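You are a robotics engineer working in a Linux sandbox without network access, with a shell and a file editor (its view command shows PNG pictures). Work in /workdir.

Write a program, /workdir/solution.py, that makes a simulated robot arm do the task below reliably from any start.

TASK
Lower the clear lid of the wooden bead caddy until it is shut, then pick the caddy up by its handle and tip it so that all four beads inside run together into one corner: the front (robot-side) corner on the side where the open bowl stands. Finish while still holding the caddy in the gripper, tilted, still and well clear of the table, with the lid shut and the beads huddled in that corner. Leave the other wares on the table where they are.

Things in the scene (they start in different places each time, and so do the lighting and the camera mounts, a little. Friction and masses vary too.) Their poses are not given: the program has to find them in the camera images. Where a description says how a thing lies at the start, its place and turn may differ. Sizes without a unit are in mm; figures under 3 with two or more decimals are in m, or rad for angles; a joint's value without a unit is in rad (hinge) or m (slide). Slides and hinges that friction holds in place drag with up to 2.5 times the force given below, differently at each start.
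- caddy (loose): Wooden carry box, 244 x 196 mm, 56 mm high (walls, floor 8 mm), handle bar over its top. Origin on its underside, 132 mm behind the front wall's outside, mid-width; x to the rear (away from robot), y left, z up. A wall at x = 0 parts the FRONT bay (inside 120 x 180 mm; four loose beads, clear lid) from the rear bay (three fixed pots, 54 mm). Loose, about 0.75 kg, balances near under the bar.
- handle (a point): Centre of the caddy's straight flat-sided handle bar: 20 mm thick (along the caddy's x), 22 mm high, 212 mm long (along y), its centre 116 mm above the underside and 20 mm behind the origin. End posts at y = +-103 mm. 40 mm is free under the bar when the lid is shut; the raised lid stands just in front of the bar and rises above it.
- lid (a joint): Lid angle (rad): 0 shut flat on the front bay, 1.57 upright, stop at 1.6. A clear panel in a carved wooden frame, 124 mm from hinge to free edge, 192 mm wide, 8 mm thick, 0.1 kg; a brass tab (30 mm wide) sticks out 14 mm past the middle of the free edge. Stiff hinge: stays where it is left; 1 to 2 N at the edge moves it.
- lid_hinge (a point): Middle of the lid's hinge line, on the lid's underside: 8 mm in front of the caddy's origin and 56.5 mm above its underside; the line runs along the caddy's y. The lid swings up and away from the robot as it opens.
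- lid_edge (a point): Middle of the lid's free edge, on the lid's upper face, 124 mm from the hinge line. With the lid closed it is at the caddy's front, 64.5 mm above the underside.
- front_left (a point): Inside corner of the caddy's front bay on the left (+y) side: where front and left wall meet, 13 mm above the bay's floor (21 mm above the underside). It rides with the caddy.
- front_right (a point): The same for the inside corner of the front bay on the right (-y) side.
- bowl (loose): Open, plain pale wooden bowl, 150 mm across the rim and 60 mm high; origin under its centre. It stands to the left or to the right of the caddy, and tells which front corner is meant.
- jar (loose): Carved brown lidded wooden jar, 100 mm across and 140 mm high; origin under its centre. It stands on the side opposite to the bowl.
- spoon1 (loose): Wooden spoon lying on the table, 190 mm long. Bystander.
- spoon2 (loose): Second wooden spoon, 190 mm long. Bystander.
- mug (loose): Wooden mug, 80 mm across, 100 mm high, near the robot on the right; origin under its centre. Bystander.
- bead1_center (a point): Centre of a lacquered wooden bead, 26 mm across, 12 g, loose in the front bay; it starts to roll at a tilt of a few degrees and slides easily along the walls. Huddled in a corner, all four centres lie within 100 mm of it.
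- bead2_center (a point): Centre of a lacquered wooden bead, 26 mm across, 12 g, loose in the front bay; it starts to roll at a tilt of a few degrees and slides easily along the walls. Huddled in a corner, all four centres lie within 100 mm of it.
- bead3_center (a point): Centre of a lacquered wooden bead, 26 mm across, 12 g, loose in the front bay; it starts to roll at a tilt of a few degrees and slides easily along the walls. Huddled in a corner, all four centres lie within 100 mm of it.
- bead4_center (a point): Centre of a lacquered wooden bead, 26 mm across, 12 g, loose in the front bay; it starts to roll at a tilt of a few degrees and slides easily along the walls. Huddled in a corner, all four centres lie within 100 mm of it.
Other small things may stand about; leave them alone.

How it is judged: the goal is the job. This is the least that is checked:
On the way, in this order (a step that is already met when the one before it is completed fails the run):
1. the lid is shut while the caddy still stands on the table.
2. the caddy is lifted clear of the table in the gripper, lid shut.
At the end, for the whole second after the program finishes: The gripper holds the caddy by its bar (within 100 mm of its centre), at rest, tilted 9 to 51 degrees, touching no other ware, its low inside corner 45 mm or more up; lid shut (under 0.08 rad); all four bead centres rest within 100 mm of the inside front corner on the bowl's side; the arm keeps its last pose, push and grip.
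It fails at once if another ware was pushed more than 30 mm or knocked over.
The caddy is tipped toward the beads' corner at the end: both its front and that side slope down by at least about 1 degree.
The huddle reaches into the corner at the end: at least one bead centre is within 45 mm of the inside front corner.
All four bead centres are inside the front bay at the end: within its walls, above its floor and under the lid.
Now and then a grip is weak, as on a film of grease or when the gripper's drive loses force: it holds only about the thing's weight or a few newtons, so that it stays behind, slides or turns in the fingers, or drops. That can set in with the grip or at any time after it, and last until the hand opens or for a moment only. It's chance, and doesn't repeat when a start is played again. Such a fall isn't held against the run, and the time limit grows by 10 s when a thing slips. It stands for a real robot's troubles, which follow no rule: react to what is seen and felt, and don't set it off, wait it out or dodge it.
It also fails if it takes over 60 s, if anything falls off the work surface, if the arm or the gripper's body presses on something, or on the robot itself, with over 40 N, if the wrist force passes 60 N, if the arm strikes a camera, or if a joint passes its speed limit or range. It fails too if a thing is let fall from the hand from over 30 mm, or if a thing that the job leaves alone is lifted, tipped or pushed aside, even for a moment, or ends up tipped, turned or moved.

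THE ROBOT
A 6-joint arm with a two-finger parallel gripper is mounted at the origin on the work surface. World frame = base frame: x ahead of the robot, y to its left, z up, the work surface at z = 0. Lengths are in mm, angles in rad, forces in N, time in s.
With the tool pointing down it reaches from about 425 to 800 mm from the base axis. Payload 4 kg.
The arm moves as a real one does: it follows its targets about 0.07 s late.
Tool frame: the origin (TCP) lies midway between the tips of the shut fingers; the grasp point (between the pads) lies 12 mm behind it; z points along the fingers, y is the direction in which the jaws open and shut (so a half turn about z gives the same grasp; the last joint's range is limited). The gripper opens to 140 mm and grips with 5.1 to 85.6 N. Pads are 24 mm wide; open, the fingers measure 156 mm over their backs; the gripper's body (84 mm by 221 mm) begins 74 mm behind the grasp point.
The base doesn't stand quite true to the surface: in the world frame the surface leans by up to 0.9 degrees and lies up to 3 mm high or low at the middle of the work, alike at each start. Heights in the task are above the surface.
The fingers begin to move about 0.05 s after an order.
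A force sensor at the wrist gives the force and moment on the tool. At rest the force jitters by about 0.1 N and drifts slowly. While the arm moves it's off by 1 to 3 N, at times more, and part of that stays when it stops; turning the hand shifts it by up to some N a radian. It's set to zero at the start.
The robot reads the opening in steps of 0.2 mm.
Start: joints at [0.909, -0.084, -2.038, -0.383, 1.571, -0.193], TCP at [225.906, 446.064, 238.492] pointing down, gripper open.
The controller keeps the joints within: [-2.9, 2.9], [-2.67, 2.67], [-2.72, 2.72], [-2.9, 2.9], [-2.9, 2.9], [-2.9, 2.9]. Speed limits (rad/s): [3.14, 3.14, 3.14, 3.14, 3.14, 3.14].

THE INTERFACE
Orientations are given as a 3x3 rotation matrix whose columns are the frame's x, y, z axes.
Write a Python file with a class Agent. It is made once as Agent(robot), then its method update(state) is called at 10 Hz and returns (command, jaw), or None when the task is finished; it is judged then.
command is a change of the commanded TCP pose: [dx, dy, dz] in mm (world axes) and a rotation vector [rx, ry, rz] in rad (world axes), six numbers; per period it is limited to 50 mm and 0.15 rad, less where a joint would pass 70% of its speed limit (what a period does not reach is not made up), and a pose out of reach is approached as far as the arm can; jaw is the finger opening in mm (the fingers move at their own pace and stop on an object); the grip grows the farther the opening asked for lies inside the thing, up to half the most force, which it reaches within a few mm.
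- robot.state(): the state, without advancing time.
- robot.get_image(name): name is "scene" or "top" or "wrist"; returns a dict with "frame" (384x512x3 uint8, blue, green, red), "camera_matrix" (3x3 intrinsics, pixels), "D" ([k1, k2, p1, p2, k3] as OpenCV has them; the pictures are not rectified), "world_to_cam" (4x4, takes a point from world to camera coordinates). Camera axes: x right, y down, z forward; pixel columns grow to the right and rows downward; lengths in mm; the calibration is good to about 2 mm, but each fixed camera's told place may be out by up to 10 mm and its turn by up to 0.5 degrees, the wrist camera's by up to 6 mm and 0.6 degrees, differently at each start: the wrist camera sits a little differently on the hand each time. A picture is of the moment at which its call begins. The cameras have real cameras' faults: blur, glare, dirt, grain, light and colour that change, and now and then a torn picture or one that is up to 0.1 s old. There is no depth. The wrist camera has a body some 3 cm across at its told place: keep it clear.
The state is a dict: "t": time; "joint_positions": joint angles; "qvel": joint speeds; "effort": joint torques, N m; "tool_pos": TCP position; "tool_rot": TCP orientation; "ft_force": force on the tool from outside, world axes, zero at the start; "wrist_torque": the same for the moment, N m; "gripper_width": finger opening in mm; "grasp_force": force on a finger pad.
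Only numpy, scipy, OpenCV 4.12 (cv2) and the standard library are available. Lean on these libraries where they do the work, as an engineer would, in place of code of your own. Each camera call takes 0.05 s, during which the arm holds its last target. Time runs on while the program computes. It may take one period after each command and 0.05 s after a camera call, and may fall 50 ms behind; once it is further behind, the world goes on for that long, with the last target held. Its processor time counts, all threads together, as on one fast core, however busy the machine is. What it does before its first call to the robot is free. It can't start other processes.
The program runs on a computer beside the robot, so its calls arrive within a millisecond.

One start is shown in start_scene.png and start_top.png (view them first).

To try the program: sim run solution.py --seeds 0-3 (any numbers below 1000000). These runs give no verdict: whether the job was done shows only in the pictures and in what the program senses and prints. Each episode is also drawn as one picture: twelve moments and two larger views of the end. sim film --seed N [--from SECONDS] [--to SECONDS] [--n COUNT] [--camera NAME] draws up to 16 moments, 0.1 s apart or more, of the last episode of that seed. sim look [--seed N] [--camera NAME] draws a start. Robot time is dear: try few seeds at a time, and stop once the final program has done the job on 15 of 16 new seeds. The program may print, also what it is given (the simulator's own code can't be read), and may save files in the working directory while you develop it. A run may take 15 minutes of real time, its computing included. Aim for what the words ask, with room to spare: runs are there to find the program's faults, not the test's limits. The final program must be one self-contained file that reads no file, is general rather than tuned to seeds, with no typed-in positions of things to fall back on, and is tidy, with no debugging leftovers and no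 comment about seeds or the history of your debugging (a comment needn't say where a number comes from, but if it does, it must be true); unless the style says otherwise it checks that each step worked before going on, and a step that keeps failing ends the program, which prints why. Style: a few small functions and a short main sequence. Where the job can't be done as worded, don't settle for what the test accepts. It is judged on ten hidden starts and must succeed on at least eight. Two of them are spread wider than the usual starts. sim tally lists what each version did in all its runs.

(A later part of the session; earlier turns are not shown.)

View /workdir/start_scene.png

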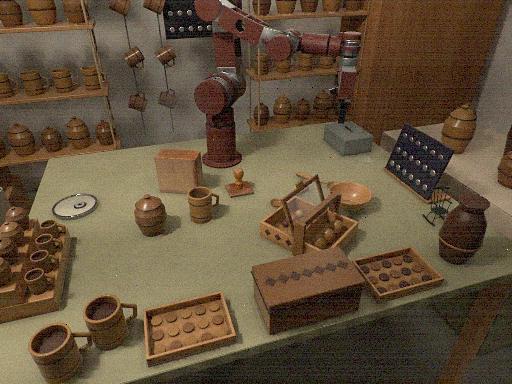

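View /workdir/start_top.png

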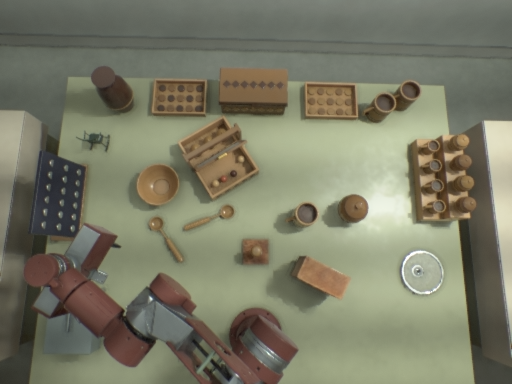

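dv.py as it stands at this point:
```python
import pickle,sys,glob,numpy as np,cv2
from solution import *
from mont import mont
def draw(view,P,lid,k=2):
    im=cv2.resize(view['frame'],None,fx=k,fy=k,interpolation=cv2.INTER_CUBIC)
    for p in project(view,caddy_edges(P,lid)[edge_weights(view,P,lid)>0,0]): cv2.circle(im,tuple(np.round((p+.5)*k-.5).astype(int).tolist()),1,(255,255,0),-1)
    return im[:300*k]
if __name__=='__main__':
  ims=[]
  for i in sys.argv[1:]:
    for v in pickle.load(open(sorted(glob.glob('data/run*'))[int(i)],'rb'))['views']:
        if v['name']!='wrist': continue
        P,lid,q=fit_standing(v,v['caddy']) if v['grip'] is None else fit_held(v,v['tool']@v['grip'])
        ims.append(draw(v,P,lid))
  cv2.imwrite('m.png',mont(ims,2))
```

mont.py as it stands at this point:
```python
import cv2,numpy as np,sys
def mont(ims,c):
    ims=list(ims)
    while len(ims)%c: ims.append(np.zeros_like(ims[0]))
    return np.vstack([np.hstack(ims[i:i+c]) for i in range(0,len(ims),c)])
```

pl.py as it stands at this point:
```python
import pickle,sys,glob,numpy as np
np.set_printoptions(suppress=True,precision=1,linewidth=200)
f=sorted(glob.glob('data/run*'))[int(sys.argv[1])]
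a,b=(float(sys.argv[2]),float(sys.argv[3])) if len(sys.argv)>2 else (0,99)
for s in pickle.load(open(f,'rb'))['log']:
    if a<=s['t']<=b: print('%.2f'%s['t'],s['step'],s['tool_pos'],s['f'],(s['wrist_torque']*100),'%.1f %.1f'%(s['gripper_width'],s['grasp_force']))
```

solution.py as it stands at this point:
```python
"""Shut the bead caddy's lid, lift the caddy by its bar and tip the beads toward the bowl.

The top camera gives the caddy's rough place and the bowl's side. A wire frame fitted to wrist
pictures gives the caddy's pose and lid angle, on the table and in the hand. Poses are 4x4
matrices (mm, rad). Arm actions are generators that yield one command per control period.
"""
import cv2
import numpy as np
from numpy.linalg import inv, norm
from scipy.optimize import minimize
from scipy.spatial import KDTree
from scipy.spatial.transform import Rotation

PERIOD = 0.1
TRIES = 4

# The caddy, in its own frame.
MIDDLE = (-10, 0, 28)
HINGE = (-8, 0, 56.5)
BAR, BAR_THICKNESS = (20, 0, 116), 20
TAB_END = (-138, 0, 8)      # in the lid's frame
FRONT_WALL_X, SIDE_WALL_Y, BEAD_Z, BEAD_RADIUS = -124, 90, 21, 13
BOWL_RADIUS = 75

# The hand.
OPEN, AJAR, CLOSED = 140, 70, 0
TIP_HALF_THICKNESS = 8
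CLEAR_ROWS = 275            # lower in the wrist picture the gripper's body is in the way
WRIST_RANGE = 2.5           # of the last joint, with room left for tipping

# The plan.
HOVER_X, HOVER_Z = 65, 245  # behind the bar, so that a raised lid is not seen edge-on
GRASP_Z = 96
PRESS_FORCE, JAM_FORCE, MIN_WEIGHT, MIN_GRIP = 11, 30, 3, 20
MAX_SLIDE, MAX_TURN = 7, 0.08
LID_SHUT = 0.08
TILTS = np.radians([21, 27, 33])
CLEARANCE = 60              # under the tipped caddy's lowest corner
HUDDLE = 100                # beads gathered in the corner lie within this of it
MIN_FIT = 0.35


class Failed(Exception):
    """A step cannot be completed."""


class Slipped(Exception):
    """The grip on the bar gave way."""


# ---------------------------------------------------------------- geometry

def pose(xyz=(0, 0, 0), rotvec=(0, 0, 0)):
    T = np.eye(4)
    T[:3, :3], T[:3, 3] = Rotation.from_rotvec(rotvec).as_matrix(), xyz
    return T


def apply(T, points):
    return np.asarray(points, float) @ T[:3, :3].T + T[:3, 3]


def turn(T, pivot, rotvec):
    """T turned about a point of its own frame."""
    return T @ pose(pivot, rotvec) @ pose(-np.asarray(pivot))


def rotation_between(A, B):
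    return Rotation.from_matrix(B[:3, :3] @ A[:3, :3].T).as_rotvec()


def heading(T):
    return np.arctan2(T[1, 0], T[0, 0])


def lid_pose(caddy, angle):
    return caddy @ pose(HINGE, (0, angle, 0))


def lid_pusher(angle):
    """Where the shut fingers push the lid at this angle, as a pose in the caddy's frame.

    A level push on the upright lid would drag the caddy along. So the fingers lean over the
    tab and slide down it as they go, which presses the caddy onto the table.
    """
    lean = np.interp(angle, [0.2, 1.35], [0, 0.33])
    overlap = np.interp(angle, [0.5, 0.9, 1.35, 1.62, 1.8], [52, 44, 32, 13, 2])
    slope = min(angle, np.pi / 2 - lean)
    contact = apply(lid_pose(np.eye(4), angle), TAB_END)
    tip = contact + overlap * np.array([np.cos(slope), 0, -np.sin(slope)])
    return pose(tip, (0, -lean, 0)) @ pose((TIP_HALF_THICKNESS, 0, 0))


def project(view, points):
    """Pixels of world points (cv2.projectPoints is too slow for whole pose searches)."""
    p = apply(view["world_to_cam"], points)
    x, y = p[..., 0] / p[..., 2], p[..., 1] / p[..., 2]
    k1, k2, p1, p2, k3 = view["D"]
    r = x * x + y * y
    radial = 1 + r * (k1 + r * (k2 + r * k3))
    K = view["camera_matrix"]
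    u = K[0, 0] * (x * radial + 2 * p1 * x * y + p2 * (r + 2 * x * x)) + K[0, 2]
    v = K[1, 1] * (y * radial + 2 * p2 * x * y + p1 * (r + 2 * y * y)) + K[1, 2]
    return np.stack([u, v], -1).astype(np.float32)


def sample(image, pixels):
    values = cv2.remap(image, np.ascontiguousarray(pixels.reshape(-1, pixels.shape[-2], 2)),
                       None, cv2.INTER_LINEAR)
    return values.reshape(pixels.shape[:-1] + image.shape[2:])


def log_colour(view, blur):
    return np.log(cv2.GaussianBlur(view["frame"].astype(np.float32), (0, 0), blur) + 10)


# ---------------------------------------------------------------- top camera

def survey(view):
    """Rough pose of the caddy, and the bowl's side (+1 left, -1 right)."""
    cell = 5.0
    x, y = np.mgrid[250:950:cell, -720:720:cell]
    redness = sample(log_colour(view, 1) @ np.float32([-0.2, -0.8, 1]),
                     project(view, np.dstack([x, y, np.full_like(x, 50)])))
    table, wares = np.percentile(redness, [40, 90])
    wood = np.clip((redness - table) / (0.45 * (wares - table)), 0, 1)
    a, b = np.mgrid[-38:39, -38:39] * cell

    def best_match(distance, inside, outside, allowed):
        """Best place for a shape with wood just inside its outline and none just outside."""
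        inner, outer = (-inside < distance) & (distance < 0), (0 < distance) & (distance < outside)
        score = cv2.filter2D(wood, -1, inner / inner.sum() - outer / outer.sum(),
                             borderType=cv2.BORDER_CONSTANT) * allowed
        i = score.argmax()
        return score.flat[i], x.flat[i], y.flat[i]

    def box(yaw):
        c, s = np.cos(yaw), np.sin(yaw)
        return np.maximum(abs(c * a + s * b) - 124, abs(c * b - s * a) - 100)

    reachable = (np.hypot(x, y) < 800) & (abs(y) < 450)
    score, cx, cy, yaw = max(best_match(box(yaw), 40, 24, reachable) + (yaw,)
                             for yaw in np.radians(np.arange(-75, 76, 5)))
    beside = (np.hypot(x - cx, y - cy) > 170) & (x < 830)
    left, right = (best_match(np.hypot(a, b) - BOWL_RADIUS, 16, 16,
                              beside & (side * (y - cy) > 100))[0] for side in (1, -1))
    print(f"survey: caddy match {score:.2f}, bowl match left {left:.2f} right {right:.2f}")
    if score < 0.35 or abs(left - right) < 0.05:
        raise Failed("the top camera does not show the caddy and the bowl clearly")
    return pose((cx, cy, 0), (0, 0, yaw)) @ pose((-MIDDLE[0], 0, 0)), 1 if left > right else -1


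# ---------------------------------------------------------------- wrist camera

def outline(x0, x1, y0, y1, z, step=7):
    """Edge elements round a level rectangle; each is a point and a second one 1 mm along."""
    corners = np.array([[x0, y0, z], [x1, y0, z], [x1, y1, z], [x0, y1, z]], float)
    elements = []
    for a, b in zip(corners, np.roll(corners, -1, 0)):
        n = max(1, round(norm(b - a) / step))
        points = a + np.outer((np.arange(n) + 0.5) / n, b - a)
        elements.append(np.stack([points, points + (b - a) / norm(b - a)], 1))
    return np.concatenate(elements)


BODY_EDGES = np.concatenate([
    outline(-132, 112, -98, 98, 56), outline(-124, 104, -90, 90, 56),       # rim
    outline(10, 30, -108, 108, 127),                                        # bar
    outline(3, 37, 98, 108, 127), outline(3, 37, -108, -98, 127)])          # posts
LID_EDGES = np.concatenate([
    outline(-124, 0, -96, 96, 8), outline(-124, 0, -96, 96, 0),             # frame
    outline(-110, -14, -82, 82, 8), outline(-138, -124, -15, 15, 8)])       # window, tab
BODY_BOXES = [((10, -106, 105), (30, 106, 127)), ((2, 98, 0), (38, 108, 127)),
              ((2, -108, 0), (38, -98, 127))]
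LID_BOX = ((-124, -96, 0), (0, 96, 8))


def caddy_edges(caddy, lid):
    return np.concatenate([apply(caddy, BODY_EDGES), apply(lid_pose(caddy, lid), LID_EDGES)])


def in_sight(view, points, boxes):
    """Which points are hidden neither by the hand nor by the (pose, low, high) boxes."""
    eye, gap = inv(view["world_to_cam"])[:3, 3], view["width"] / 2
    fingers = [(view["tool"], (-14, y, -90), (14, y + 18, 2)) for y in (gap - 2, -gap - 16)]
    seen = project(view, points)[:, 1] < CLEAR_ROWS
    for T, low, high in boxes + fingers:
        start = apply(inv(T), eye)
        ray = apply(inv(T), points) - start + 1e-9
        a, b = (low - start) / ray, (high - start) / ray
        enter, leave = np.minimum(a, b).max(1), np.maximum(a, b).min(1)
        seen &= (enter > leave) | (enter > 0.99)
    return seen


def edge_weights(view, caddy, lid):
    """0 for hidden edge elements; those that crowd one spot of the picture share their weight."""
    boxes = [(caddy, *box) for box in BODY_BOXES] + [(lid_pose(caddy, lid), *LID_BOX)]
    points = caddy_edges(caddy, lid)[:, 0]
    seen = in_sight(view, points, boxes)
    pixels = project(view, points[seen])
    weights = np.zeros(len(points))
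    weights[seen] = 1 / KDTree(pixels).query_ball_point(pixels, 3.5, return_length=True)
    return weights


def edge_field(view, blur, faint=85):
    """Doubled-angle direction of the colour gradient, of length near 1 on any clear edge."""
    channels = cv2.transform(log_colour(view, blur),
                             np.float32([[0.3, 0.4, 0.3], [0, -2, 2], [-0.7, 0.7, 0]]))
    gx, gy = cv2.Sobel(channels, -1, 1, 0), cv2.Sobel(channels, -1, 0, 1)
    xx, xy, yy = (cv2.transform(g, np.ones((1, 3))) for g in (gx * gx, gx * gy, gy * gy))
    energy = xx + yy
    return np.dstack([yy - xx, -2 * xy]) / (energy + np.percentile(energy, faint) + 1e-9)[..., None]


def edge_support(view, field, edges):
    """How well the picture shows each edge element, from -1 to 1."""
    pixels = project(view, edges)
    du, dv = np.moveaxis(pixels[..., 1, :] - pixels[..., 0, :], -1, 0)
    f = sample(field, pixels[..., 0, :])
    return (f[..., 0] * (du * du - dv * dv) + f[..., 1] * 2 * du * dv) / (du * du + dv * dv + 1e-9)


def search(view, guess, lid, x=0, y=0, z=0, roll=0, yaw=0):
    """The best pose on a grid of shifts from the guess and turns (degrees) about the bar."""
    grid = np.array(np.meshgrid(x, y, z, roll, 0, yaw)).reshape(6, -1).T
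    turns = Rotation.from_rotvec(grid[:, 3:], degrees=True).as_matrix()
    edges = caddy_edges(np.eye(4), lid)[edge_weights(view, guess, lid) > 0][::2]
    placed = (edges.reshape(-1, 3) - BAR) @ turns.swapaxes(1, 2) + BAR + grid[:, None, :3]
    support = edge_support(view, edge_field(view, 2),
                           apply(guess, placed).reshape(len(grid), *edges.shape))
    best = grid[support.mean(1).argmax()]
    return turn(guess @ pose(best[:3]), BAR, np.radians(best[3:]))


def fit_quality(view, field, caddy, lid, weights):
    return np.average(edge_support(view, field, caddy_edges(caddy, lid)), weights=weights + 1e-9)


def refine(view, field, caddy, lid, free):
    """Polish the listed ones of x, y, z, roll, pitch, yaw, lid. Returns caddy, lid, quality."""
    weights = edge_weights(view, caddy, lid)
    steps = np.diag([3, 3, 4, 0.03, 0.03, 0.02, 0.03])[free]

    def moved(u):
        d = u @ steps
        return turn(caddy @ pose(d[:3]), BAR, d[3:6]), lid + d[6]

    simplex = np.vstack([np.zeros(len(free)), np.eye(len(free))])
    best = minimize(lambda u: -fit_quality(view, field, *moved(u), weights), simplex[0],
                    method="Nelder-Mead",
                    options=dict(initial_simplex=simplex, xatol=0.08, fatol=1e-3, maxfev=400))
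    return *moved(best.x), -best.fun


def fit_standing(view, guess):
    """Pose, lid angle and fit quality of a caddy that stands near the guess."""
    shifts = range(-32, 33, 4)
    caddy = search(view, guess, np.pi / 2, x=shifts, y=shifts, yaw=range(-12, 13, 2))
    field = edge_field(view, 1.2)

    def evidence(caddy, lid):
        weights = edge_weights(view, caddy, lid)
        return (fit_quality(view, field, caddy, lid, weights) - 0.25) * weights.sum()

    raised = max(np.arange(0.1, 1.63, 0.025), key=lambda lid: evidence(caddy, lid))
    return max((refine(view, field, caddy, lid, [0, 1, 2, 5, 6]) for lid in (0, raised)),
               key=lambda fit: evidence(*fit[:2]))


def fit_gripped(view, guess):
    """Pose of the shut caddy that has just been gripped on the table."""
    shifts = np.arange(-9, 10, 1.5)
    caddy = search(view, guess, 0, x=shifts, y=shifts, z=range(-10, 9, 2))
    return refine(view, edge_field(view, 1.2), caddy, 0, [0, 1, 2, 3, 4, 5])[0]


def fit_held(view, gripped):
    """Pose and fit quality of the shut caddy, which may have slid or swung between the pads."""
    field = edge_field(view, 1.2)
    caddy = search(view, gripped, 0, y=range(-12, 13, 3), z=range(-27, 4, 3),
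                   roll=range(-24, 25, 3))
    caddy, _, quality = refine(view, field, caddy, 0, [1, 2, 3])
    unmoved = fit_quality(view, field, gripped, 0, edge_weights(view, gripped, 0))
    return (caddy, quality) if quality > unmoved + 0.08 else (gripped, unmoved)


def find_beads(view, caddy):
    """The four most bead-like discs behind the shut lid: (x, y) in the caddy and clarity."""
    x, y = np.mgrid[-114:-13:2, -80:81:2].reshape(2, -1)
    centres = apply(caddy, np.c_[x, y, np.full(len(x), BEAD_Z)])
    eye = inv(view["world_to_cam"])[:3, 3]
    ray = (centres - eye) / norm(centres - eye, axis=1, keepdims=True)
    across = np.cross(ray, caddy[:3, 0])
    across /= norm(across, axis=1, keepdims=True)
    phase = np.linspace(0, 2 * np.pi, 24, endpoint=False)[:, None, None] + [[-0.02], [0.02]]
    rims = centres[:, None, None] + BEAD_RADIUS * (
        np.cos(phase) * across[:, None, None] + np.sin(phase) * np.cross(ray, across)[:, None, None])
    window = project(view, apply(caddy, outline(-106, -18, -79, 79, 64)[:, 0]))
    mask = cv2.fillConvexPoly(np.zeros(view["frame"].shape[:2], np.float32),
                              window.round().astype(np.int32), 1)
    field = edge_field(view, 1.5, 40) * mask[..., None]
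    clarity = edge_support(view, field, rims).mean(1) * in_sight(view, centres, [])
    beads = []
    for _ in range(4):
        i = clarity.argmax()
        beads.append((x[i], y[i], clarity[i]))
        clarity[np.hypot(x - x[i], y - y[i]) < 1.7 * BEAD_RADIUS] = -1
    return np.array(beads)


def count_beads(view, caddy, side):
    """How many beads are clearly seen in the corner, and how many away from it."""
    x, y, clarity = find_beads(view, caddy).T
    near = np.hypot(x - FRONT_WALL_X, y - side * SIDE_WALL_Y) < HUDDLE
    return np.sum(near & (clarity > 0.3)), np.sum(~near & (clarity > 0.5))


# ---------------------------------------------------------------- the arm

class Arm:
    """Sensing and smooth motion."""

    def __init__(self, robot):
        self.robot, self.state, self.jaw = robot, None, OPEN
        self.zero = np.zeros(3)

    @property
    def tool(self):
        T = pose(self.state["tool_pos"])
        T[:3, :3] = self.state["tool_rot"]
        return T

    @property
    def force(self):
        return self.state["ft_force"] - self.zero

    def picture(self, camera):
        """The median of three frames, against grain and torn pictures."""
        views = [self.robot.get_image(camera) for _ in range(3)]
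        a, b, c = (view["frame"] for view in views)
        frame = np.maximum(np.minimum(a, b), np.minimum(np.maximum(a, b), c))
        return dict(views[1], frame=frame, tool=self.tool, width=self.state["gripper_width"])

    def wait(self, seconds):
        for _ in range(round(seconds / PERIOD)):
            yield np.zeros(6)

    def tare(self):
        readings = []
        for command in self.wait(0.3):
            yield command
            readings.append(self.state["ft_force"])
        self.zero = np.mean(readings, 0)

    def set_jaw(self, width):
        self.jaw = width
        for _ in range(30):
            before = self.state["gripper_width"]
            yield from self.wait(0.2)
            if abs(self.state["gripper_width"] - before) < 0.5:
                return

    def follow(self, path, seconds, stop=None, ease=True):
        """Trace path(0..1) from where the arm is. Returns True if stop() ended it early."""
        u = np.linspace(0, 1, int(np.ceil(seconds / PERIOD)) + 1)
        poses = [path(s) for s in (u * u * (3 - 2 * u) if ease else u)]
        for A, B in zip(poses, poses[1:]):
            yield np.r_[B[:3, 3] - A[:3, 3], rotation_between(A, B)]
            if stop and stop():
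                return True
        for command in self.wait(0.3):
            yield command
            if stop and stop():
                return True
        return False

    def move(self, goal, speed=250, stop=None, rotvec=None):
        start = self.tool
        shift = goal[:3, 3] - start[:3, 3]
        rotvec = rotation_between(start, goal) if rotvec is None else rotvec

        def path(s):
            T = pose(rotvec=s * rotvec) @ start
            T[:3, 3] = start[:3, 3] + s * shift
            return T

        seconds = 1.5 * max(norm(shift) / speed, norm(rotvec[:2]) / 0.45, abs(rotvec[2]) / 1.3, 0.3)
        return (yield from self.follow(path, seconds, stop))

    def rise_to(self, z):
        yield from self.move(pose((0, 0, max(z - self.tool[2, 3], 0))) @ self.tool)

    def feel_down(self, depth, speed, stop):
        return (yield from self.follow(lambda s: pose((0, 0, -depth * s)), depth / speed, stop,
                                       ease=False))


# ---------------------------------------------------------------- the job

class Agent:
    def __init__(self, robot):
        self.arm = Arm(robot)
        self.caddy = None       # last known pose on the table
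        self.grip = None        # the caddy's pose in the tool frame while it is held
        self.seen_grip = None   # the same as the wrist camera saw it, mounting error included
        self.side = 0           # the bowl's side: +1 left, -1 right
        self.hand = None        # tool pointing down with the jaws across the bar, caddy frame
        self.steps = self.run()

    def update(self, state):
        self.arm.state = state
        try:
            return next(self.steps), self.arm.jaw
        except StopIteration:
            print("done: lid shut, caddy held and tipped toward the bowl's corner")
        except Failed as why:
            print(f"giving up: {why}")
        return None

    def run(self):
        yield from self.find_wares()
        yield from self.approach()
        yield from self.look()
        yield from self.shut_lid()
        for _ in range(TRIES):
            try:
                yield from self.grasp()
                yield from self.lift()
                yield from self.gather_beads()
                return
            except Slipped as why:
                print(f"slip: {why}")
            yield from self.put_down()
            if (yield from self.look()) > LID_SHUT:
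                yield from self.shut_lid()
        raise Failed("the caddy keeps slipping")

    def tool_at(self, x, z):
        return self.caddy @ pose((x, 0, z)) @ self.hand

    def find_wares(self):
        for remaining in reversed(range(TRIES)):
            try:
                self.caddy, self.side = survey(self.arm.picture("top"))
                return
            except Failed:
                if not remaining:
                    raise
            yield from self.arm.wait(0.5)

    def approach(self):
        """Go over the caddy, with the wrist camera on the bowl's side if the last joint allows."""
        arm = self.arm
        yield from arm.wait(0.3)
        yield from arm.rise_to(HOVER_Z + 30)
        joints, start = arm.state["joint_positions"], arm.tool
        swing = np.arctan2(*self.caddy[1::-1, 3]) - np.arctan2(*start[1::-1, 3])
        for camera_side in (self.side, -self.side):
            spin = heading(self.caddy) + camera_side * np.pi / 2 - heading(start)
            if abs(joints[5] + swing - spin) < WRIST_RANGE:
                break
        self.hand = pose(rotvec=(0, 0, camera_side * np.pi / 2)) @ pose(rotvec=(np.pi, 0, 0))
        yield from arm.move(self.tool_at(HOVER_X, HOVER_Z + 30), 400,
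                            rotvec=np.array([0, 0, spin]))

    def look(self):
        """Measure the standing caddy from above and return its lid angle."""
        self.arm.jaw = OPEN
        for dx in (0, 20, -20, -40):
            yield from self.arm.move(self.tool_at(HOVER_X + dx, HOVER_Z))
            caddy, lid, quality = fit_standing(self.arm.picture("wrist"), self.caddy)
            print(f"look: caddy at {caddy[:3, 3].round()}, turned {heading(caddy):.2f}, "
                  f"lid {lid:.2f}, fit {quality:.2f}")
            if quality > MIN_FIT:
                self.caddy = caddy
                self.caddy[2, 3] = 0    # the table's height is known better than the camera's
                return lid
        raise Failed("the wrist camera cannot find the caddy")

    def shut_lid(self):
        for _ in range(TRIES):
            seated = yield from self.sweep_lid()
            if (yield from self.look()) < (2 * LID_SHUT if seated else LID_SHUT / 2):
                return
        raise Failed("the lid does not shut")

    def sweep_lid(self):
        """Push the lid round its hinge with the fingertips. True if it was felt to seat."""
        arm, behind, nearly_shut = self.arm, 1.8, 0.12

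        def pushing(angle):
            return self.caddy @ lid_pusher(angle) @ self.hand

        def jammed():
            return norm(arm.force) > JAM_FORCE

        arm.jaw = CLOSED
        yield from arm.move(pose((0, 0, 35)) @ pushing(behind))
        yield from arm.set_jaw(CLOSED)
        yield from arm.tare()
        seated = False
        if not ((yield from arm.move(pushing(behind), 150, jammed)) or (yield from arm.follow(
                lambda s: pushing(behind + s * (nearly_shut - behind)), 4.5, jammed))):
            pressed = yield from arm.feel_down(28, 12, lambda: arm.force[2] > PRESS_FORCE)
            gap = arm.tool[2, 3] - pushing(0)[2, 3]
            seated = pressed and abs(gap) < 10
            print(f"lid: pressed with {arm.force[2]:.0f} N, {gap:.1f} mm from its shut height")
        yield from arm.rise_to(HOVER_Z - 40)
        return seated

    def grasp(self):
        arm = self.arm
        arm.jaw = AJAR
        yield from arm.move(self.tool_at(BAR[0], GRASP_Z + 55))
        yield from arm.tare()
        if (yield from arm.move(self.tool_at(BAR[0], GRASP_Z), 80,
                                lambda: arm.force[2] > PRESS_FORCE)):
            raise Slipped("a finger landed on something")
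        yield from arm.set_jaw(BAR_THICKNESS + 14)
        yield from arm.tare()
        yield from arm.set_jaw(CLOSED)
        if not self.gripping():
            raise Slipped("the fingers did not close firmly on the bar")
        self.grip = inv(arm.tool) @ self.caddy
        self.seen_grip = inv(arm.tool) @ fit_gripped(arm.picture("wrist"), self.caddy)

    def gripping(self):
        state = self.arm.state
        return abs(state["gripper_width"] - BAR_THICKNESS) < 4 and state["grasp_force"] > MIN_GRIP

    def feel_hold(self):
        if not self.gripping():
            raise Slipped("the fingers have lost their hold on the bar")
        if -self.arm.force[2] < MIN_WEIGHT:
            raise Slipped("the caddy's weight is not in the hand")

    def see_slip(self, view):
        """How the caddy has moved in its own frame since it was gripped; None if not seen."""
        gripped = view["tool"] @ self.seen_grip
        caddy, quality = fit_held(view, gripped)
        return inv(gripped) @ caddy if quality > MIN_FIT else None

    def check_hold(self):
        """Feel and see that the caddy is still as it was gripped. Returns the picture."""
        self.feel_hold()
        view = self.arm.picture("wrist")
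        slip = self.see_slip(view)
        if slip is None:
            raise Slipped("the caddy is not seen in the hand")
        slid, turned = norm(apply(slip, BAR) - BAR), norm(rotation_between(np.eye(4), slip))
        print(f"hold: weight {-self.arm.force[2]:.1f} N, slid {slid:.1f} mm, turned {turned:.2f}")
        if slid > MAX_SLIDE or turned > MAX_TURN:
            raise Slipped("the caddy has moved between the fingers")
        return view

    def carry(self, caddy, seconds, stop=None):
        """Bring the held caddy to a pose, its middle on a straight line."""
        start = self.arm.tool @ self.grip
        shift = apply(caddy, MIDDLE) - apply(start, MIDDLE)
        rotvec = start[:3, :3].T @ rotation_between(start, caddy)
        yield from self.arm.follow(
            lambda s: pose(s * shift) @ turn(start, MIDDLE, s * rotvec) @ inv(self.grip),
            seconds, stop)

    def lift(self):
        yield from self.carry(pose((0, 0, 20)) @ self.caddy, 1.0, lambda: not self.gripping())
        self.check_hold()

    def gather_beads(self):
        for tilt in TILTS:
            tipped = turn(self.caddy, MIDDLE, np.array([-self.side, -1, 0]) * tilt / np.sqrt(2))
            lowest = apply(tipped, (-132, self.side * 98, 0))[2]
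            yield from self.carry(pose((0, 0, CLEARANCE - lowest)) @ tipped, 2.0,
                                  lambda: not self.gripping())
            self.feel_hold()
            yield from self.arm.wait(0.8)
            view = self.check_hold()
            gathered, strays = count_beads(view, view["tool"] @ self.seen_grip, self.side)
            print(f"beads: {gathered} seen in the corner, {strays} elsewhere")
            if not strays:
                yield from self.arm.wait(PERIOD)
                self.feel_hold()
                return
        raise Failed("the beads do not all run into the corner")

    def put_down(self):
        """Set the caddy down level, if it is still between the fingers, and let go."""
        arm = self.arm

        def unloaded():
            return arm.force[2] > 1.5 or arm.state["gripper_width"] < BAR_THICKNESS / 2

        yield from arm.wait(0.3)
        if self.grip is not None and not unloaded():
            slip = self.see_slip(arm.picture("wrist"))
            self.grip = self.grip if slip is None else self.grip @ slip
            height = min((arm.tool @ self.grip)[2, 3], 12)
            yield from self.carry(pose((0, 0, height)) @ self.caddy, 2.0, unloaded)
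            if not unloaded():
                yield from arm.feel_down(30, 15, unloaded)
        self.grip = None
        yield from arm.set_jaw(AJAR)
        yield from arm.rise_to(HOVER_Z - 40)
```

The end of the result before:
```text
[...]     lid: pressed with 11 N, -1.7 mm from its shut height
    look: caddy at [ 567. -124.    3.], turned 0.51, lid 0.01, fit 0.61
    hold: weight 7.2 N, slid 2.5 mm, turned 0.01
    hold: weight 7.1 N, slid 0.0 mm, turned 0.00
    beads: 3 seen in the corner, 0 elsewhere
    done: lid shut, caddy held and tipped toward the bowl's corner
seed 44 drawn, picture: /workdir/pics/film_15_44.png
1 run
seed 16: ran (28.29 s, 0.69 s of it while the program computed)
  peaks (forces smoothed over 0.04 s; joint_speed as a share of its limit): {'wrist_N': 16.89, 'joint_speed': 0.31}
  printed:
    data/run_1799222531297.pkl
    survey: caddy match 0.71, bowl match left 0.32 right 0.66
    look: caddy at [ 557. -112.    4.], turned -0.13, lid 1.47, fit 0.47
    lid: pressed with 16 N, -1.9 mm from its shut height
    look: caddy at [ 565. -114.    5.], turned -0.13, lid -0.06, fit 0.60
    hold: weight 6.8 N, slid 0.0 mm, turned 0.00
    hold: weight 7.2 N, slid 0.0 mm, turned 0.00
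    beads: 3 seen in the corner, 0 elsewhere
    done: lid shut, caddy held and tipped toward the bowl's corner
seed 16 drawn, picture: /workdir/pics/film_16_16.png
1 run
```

```bash
cd /workdir; cat > bv.py <<'E'
import pickle,sys,glob,numpy as np,cv2
from solution import *
from dv import draw
from mont import mont
ims=[]
for i in sys.argv[1:]:
    V=pickle.load(open(sorted(glob.glob('data/run*'))[int(i)],'rb'))['views']
    v=V[1]; ims.append(draw(v,*fit_standing(v,v['caddy'])[:2]))
    v=V[-1]; P=fit_gripped(v,v['tool']@v['grip']); im=draw(v,P,0)
    for x,y,c in find_beads(v,P):
        p=tuple((project(v,apply(P,[x,y,21]))*2).astype(int).tolist()); cv2.circle(im,p,32,(0,0,255)); cv2.putText(im,'%.2f %d'%(c,np.hypot(x+124,y-90*v['side'])),p,0,.6,(0,0,0),2)
    ims.append(im)
cv2.imwrite('m.png',mont(ims,2))
E
python3 bv.py -4 -2 -1;  python3 pl.py -1 | grep -E 'sweep_lid/(follow|feel)' | cut -d' ' -f1,3- | head -40
```

View /workdir/m.png

```text
8.88 [ 595.8 -117.4  189.5] [0.7 0.4 0.7] [ 5.4 43.2 -1.2] 0.5 0.0
8.98 [ 595.7 -117.4  189.6] [ 0.3  0.1 -0.2] [ 6.  46.5 -0.6] 0.5 0.0
9.08 [ 595.5 -117.3  190. ] [0.5 0.7 0.4] [ 4.8 43.6 -0.8] 0.5 0.0
9.18 [ 594.3 -116.9  189.5] [-0.4  0.4  0.1] [ 6.1 46.8  0.8] 0.5 0.0
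9.28 [ 592.7 -116.7  189.2] [ 0.3 -0.1  0. ] [ 4.8 44.3  0.4] 0.5 0.0
9.38 [ 590.7 -116.5  188.8] [-0.4  0.4 -0.3] [ 4.8 47.1  0. ] 0.5 0.0
9.48 [ 588.2 -116.2  188.2] [-0.1 -0.1  0.2] [ 5.  47.3  2.1] 0.5 0.0
9.58 [ 585.2 -115.8  187.5] [-0.2  0.3  0.4] [ 5.1 46.5  1. ] 0.5 0.0
9.68 [ 581.9 -115.5  186.5] [-0.4  0.3  0.1] [ 6.1 45.9  0.8] 0.5 0.0
9.78 [ 578.1 -115.   185.3] [0.4 0.1 0.1] [ 6.2 45.1 -0.8] 0.5 0.0
9.88 [ 574.  -114.4  183.8] [ 0.2 -0.3  0.8] [ 4.2 44.9  1.6] 0.5 0.0
9.98 [ 569.6 -113.9  181.6] [ 0.4  0.7 -0.1] [ 3.9 44.5  0. ] 0.5 0.0
10.08 [ 564.9 -113.2  179. ] [ 0.2  0.2 -0.5] [ 5.  44.2  0.1] 0.5 0.0
10.18 [ 559.9 -112.6  176.1] [-0.2  0.3 -0.1] [ 4.7 46.  -0.2] 0.5 0.0
10.28 [ 555.  -111.9  173.2] [1.  0.1 1.6] [ 2.9 23.   0.1] 0.5 0.6
10.38 [ 549.8 -111.3  169.9] [0.4 0.2 1.2] [ 2.8 24.1  1.7] 0.5 0.6
10.48 [ 543.1 -110.3  164.7] [-0.1  0.4  0.3] [ 2.6 33.7 -0.4] 0.5 0.5
10.58 [ 536.7 -109.4  161.8] [0.5 0.4 2. ] [ 6.  27.2  0.6] 0.5 0.4
10.68 [ 530.9 -108.6  159.2] [0.9 0.2 1.2] [ 2.6 20.9 -0.2] 0.5 0.5
10.78 [ 526.4 -108.   156.6] [0.1 1.  1.8] [ 4.4 19.9  0.5] 0.5 0.5
10.88 [ 521.7 -107.5  153. ] [ 0.1 -0.1  2.4] [ 1.8 20.6  0.1] 0.5 0.5
10.98 [ 517.2 -106.8  149.2] [-0.1  0.3  2.2] [ 3.6 21.8  0.6] 0.5 0.5
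11.08 [ 513.  -106.3  145.3] [-0.4 -0.9  1.1] [ 1.5 21.6 -0.5] 0.5 0.5
11.18 [ 509.  -105.8  141.3] [-0.4  0.7  1.4] [ 3.  21.3  0.6] 0.5 0.5
11.28 [ 505.3 -105.4  137.1] [0.1 0.4 1.2] [ 5.  20.6  1.3] 0.5 0.5
11.38 [ 501.8 -105.1  133. ] [-0.2  1.5  0.9] [ 7.3 20.7 -0.8] 0.5 0.5
11.48 [ 498.2 -104.7  128.8] [0.1 0.4 0.7] [ 2.  23.  -0.1] 0.5 0.5
11.58 [ 495.3 -104.3  125. ] [-0.1  0.3  1.1] [ 1.1 22.5 -0.7] 0.5 0.5
11.68 [ 492.9 -103.9  120.9] [-0.6  0.1  0.9] [-0.2 23.6 -0.4] 0.5 0.5
11.78 [ 490.5 -103.4  116.5] [-0.1  0.1  0.9] [-0.2 24.  -0.5] 0.5 0.5
11.88 [ 488.5 -103.1  112.2] [0.1 1.1 1.7] [ 3.6 23.7 -1.2] 0.5 0.4
11.98 [ 486.8 -102.8  108. ] [-1.   0.6  1.3] [ 2.3 25.4  0.6] 0.5 0.4
12.08 [ 485.  -102.5  104.1] [-0.8  0.7  1.6] [ 3.5 27.2 -1.2] 0.5 0.4
12.18 [ 483.  -102.3  100.7] [-0.7  0.4  1.2] [ 2.  12.8 -1.5] 0.5 0.4
12.28 [ 481.3 -102.    97.4] [0.3 0.4 1. ] [-0.5 -0.1 -0.4] 0.5 0.4
12.38 [ 479.8 -101.8   94.2] [ 0.5 -0.3  0.9] [ -2.6 -12.8  -0.5] 0.5 0.3
12.48 [ 478.4 -101.6   91. ] [ 0.6 -0.2  0.9] [ -0.7 -12.5  -1.7] 0.5 0.3
12.58 [ 477.1 -101.5   88. ] [0.5 0.2 0.4] [ -1.1 -13.6  -0.7] 0.5 0.3
12.68 [ 476.1 -101.3   85.2] [1.  0.  0.2] [ -1.3 -13.9  -0.6] 0.5 0.3
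12.78 [ 475.3 -101.2   82.7] [1.  0.  0.3] [  0.6 -14.8  -1.9] 0.5 0.3
```

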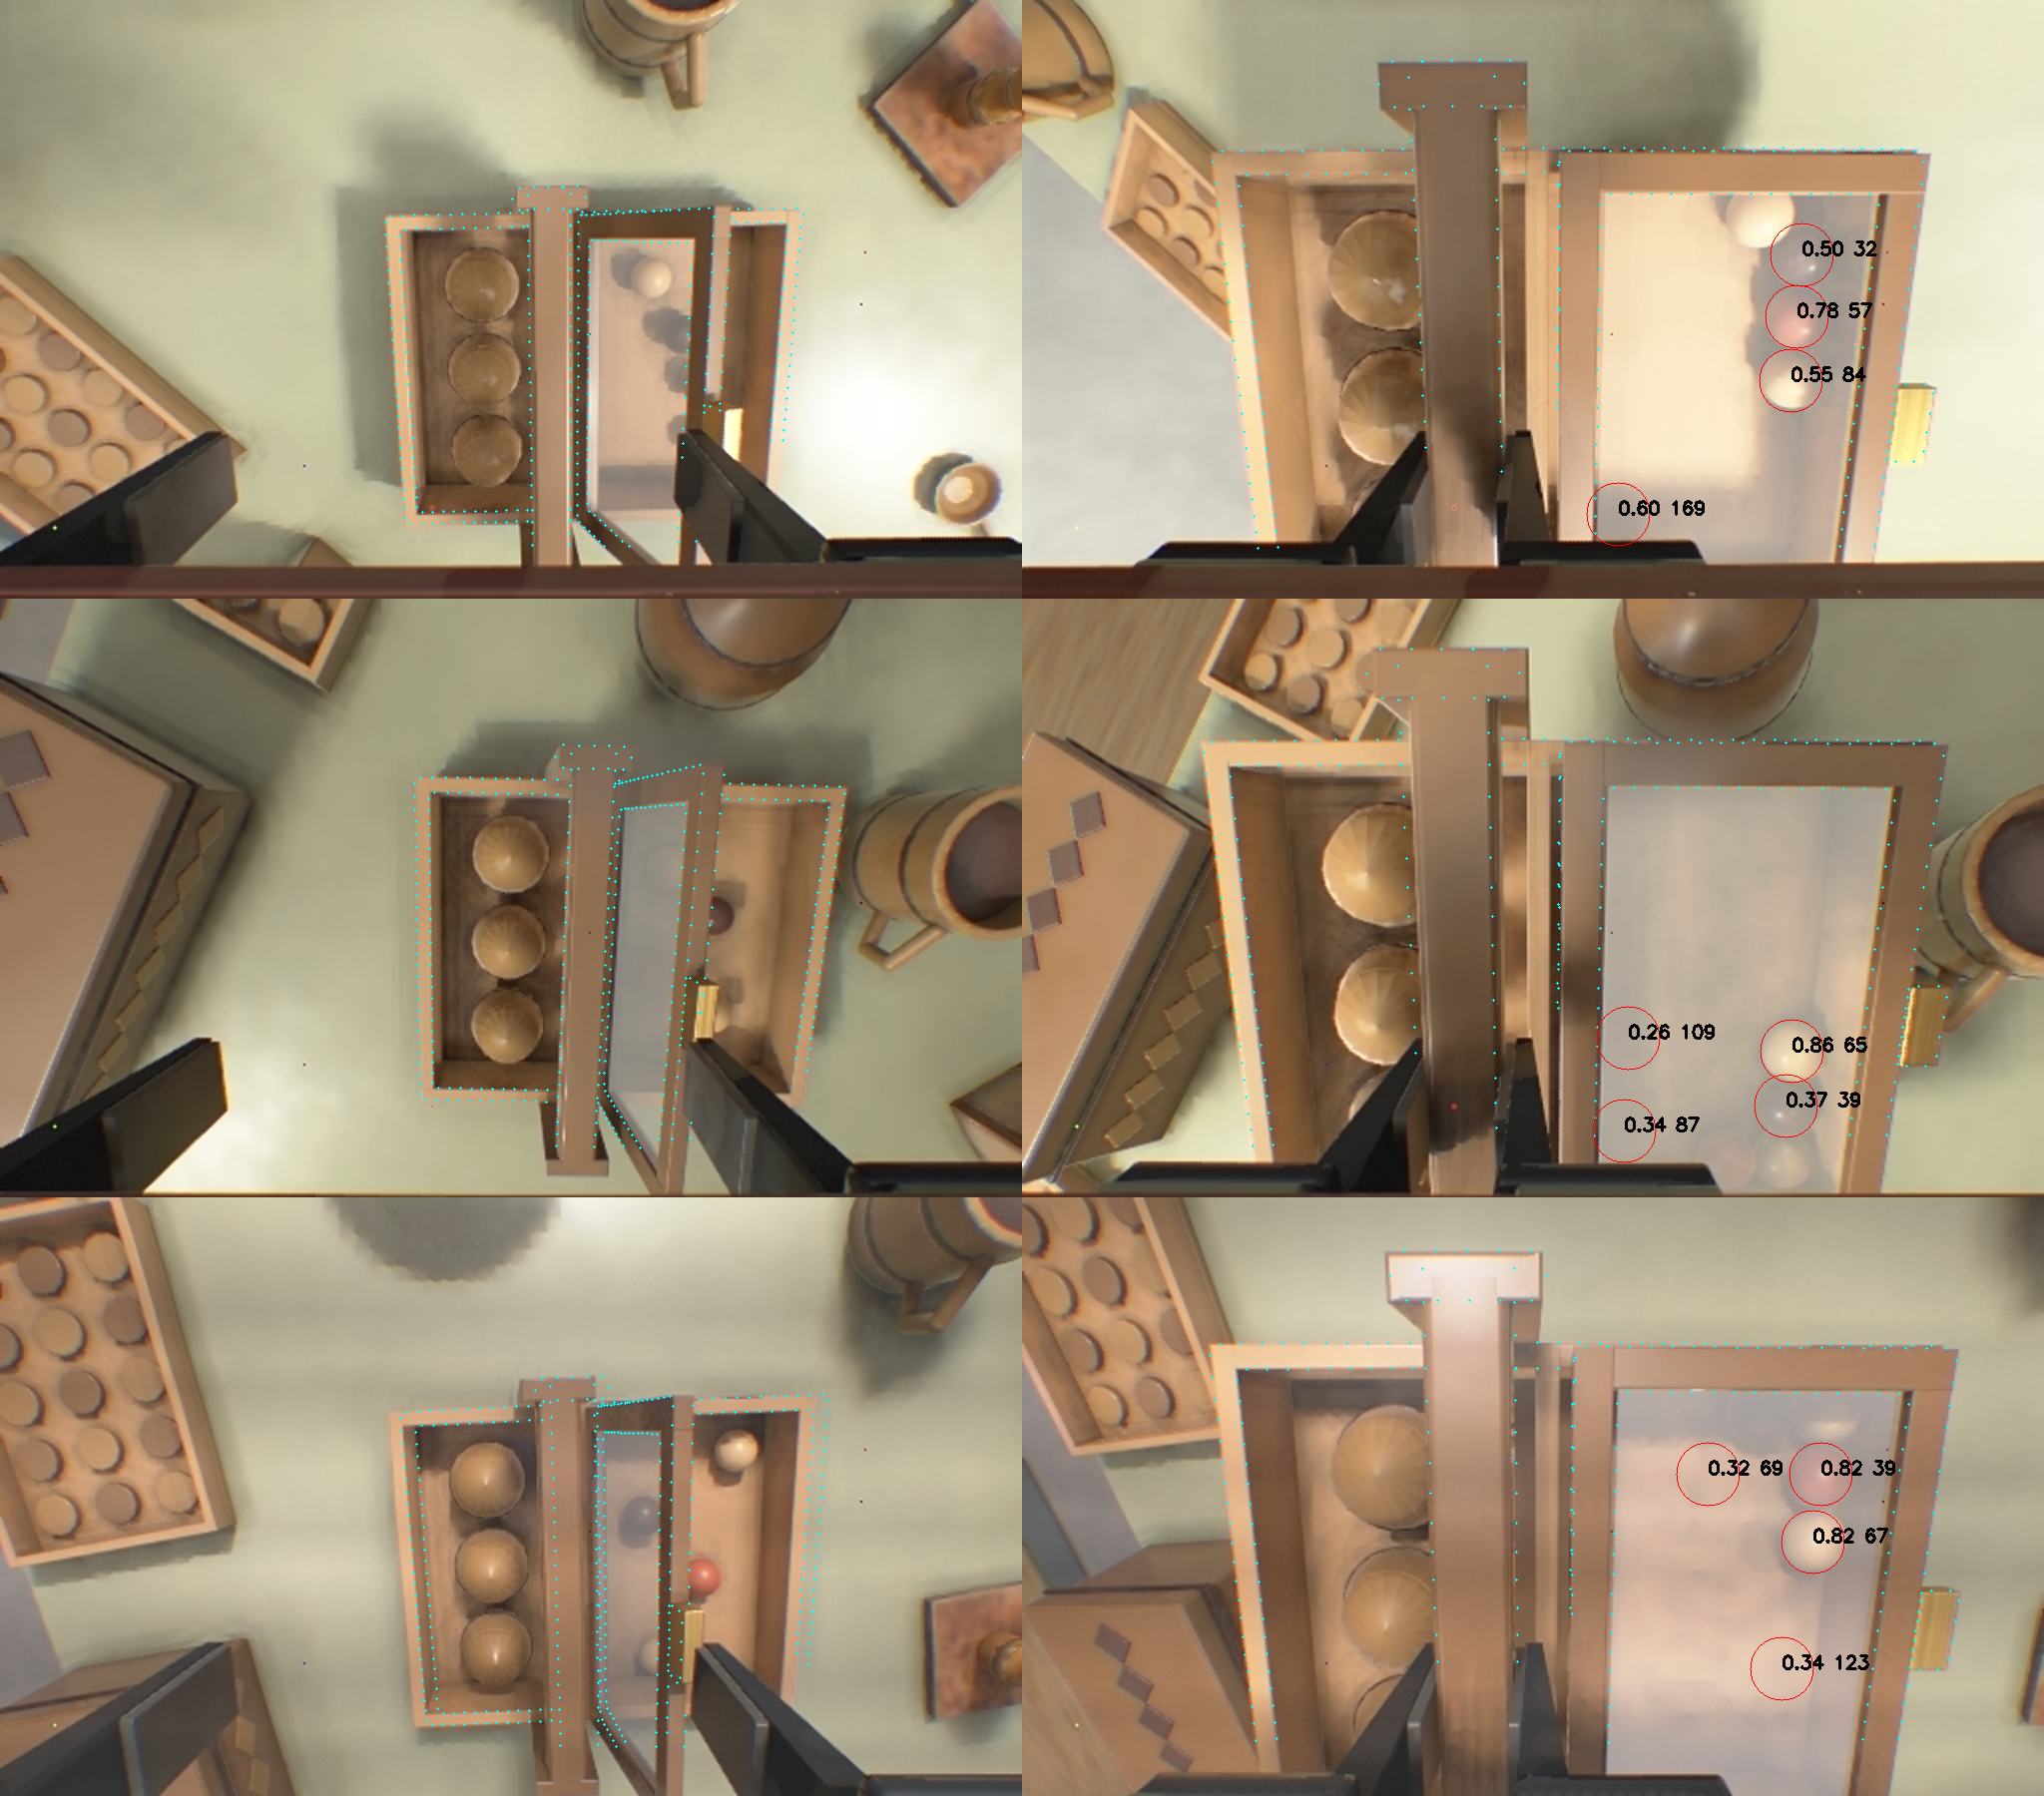

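```bash
cd /workdir; python3 - <<'E'
s=open('solution.py').read()
def rep(a,b):
    global s
    assert s.count(a)==1,a
    s=s.replace(a,b)
def between(a,b,new):
    global s
    i=s.index(a); j=s.index(b,i) if b else len(s); s=s[:i]+new+s[j:]
between("def search","def fit_quality",'''def search(view, field, guess, lid, x=0, y=0, z=0, roll=0, yaw=0):
    """The best pose on a grid of shifts from the guess and turns (degrees) about the bar.

    With lid None the lid's angle is unknown and its edges are left out.
    """
    grid = np.array(np.meshgrid(x, y, z, roll, 0, yaw)).reshape(6, -1).T
    turns = Rotation.from_rotvec(grid[:, 3:], degrees=True).as_matrix()
    if lid is None:
        edges = BODY_EDGES[edge_weights(view, guess, np.pi / 2)[:len(BODY_EDGES)] > 0][::2]
    else:
        edges = caddy_edges(np.eye(4), lid)[edge_weights(view, guess, lid) > 0][::2]
    placed = (edges.reshape(-1, 3) - BAR) @ turns.swapaxes(1, 2) + BAR + grid[:, None, :3]
    support = edge_support(view, field, apply(guess, placed).reshape(len(grid), *edges.shape))
    best = grid[support.mean(1).argmax()]
    return turn(guess @ pose(best[:3]), BAR, np.radians(best[3:]))


''')
between("    shifts = range(-32","    def evidence","""    field, wide, near = edge_field(view, 1.2), range(-40, 41, 4), np.arange(-10.5, 11, 1.5)
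    caddy = search(view, edge_field(view, 2), guess, None, x=wide, y=wide, yaw=range(-15, 16, 3))
    caddy = search(view, field, caddy, None, x=near, y=near, z=(-5, 0, 5), yaw=(-2, -1, 0, 1, 2))

""")
rep("""    shifts = np.arange(-9, 10, 1.5)
    caddy = search(view, guess, 0, x=shifts, y=shifts, z=range(-10, 9, 2))
    return refine(view, edge_field(view, 1.2), caddy""","""    field, near = edge_field(view, 1.5), np.arange(-9, 10, 1.0)
    caddy = search(view, field, guess, 0, x=near, y=near, z=range(-10, 9, 2))
    return refine(view, field, caddy""")
rep("""    field = edge_field(view, 1.2)
    caddy = search(view, gripped, 0, y=range(-12, 13, 3), z=range(-27, 4, 3),
                   roll=range(-24, 25, 3))""","""    field = edge_field(view, 1.5)
    caddy = search(view, field, gripped, 0, y=range(-12, 13, 2), z=range(-28, 3, 2),
                   roll=range(-24, 25, 2))""")
rep("CLEAR_ROWS = 275 ","CLEAR_ROWS = 262 ")
rep("""    field = edge_field(view, 1.5, 40) * mask[..., None]
    clarity = edge_support(view, field, rims).mean(1) * in_sight(view, centres, [])
""","""    mask[CLEAR_ROWS:] = 0
    clarity = edge_support(view, edge_field(view, 1.5, 50) * mask[..., None], rims).mean(1)
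""")
rep("outline(-106, -18, -79, 79, 64)","outline(-114, -27, -79, 79, 64)")
rep("np.sum(near & (clarity > 0.3)), np.sum(~near & (clarity > 0.5))","np.sum(near & (clarity > MIN_BEAD)), np.sum(~near & (clarity > MIN_BEAD))")
rep("MIN_FIT = 0.35","MIN_FIT, MIN_BEAD = 0.4, 0.5")
open('solution.py','w').write(s)
E
cat > ev4.py <<'E'
import pickle,sys,glob,time,numpy as np
from solution import *
from multiprocessing import Pool
np.set_printoptions(suppress=True,precision=2,linewidth=200)
cv2.setNumThreads(1)
def one(f):
    rng=np.random.default_rng(0); out=f; V=pickle.load(open(f,'rb'))['views']
    for v in [v for v in V if v['name']=='wrist' and v['grip'] is None][:2]:
        t=time.time(); P,lid,q=fit_standing(v,v['caddy']); t=time.time()-t; E=[]
        for k in range(4):
            G=P@pose((*rng.uniform(-28,28,2),-P[2,3]),(0,0,rng.uniform(-.2,.2))); Q,l,qq=fit_standing(v,G); E.append('%.1f/%.2f/%.2f'%(norm(Q[:2,3]-P[:2,3]),l,qq))
        G=P@pose((70,40,0)); G[2,3]=0
        out+='\n stand %s %.2f %.2f %.1fs %s wrong %.2f'%(P[:3,3],lid,q,t,E,fit_standing(v,G)[2])
    H=[v for v in V if v['grip'] is not None]
    for v in (H[0],H[-1]):
        G=v['tool']@v['grip']; P=fit_gripped(v,G); b=find_beads(v,P)
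        out+='\n ref %s q %.2f beads %s'%(apply(inv(G)@P,BAR)-BAR,fit_held(v,P)[1],[(int(np.hypot(x+124,y-90*v['side'])),round(float(c),2)) for x,y,c in b])
    return out
with Pool(4) as p: print('\n'.join(p.map(one,sorted(glob.glob('data/run*'))[int(sys.argv[1]):])))
E
OMP_NUM_THREADS=1 python3 ev4.py 1
```

```text
data/run_1799221694349.pkl
 stand [604.29 -49.32   1.47] 1.53 0.64 1.3s ['0.2/1.53/0.64', '0.1/1.53/0.64', '0.3/1.53/0.64', '0.3/1.53/0.64'] wrong 0.18
 stand [605.05 -50.36   3.16] -0.01 0.59 0.8s ['0.1/-0.01/0.59', '0.1/-0.01/0.59', '0.0/-0.01/0.59', '0.0/-0.01/0.59'] wrong 0.17
 ref [-2.14  0.72 -1.92] q 0.66 beads [(126, 0.82), (74, 0.76), (73, 0.65), (151, 0.51)]
 ref [-2.02  0.14 -1.73] q 0.60 beads [(57, 0.89), (84, 0.7), (35, 0.57), (37, 0.52)]
data/run_1799221747708.pkl
 stand [617.84 -67.31  -3.33] 1.54 0.58 1.4s ['0.2/1.53/0.58', '0.1/1.53/0.58', '0.3/1.53/0.57', '0.1/1.53/0.57'] wrong 0.29
 stand [619.85 -67.    -1.58] -0.02 0.57 0.9s ['0.0/-0.02/0.57', '0.1/-0.02/0.57', '0.2/-0.02/0.57', '0.1/-0.01/0.57'] wrong 0.31
 ref [-0.55  1.43 -0.93] q 0.58 beads [(66, 0.64), (113, 0.42), (113, 0.4), (153, 0.26)]
 ref [-0.51  2.27 -1.48] q 0.60 beads [(67, 0.48), (39, 0.42), (140, 0.29), (41, 0.23)]
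data/run_1799221908872.pkl
 stand [568.31 -47.26  -0.58] 1.41 0.59 1.3s ['0.1/1.41/0.59', '0.2/1.41/0.60', '0.2/1.42/0.59', '0.1/1.41/0.59'] wrong 0.25
 stand [569.41 -48.19   0.31] 0.01 0.52 0.9s ['0.1/0.01/0.53', '0.4/-0.03/0.54', '0.9/-0.01/0.53', '0.4/-0.03/0.54'] wrong 0.22
 ref [-3.09 -0.47 -0.18] q 0.66 beads [(140, 0.78), (87, 0.75), (88, 0.53), (70, 0.45)]
 ref [-3.39 -0.84 -1.24] q 0.64 beads [(84, 0.55), (59, 0.53), (33, 0.49), (65, 0.3)]
data/run_1799221972298.pkl
 stand [583.21 -63.14  -3.76] 1.22 0.68 1.3s ['0.0/1.22/0.68', '0.1/1.22/0.68', '0.1/1.22/0.68', '0.1/1.21/0.69'] wrong 0.26
 stand [584.08 -62.89  -2.67] -0.02 0.58 0.7s ['0.3/-0.03/0.58', '0.4/-0.03/0.58', '0.3/-0.03/0.58', '0.3/-0.03/0.58'] wrong 0.30
 ref [ 5.12 -1.3  -1.16] q 0.58 beads [(110, 0.89), (77, 0.54), (87, 0.53), (150, 0.46)]
 ref [ 5.97 -1.09 -0.58] q 0.59 beads [(59, 0.91), (118, 0.81), (144, 0.31), (91, 0.31)]
data/run_1799221972539.pkl
 stand [582.34 -34.81   5.46] 1.50 0.61 0.6s ['0.3/1.50/0.60', '0.1/1.50/0.61', '0.1/1.50/0.61', '0.2/1.50/0.61'] wrong 0.29
 stand [583.89 -35.24   5.3 ] -0.03 0.68 0.9s ['0.1/-0.03/0.69', '0.0/-0.03/0.68', '0.1/-0.02/0.68', '0.1/-0.02/0.68'] wrong 0.26
 ref [ 1.02  2.94 -0.89] q 0.66 beads [(63, 0.79), (97, 0.71), (130, 0.52), (156, 0.35)]
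 ref [ 0.93  2.89 -1.2 ] q 0.70 beads [(67, 0.57), (38, 0.47), (15, 0.31), (149, 0.24)]
data/run_1799222092502.pkl
 stand [606.65  50.99   4.39] 1.27 0.59 0.6s ['0.1/1.27/0.59', '0.1/1.27/0.59', '0.1/1.27/0.59', '0.1/1.27/0.59'] wrong 0.25
 stand [608.04  51.62   3.81] -0.01 0.59 0.8s ['0.1/-0.01/0.59', '0.1/-0.01/0.59', '0.1/-0.01/0.59', '0.1/-0.01/0.59'] wrong 0.19
 ref [2.77 0.6  0.34] q 0.70 beads [(92, 0.87), (154, 0.46), (146, 0.45), (82, 0.34)]
 ref [ 3.12  0.5  -0.57] q 0.68 beads [(90, 0.86), (143, 0.52), (153, 0.44), (78, 0.42)]
data/run_1799222372368.pkl
 stand [583.21 -63.14  -3.76] 1.22 0.68 0.8s ['0.0/1.22/0.68', '0.1/1.22/0.68', '0.1/1.22/0.68', '0.1/1.21/0.69'] wrong 0.26
 stand [583.85 -63.2   -3.4 ] -0.02 0.56 0.9s ['0.0/-0.02/0.56', '0.0/-0.02/0.56', '0.0/-0.02/0.56', '0.1/-0.02/0.56'] wrong 0.17
 ref [ 3.9  -1.21 -3.23] q 0.62 beads [(112, 0.94), (84, 0.67), (77, 0.62), (150, 0.52)]
 ref [ 4.03 -1.55 -4.54] q 0.64 beads [(57, 0.75), (85, 0.53), (33, 0.51), (33, 0.49)]
data/run_1799222431890.pkl
 stand [606.65  50.99   4.39] 1.27 0.59 0.8s ['0.1/1.27/0.59', '0.1/1.27/0.59', '0.1/1.27/0.59', '0.1/1.27/0.59'] wrong 0.25
 stand [608.05  51.65   4.  ] -0.01 0.57 0.7s ['0.1/-0.01/0.57', '0.1/-0.01/0.57', '0.1/-0.01/0.57', '0.1/-0.01/0.57'] wrong 0.18
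 ref [2.8  0.21 3.56] q 0.68 beads [(92, 0.93), (144, 0.47), (151, 0.43), (70, 0.39)]
 ref [2.87 1.08 2.1 ] q 0.60 beads [(64, 0.88), (44, 0.49), (39, 0.43), (15, 0.37)]
data/run_1799222479960.pkl
 stand [ 565.08 -124.95    5.28] 1.45 0.57 0.7s ['0.1/1.45/0.57', '0.1/1.45/0.57', '0.2/1.45/0.57', '0.1/1.45/0.57'] wrong 0.22
 stand [ 567.3  -123.56    2.89] 0.01 0.61 0.9s ['0.1/0.01/0.61', '0.1/0.02/0.61', '0.1/0.01/0.61', '0.2/0.01/0.61'] wrong 0.24
 ref [ 3.34 -0.94  5.41] q 0.62 beads [(120, 0.62), (159, 0.61), (58, 0.54), (110, 0.42)]
 ref [ 3.63 -1.08  1.69] q 0.57 beads [(63, 0.78), (39, 0.24), (97, 0.17), (71, 0.12)]
data/run_1799222531297.pkl
 stand [ 564.2  -113.27    4.16] 1.40 0.62 0.7s ['0.1/1.40/0.62', '0.1/1.40/0.62', '0.1/1.40/0.61', '0.1/1.40/0.62'] wrong 0.28
 stand [ 564.99 -113.71    5.87] -0.02 0.60 0.7s ['0.1/-0.02/0.60', '0.1/-0.02/0.60', '0.1/-0.01/0.60', '0.1/-0.01/0.60'] wrong 0.22
 ref [-0.63 -0.33  4.73] q 0.69 beads [(112, 0.86), (33, 0.68), (102, 0.57), (91, 0.37)]
 ref [ 0.92 -0.6   3.79] q 0.59 beads [(67, 0.8), (39, 0.78), (123, 0.29), (69, 0.28)]
```

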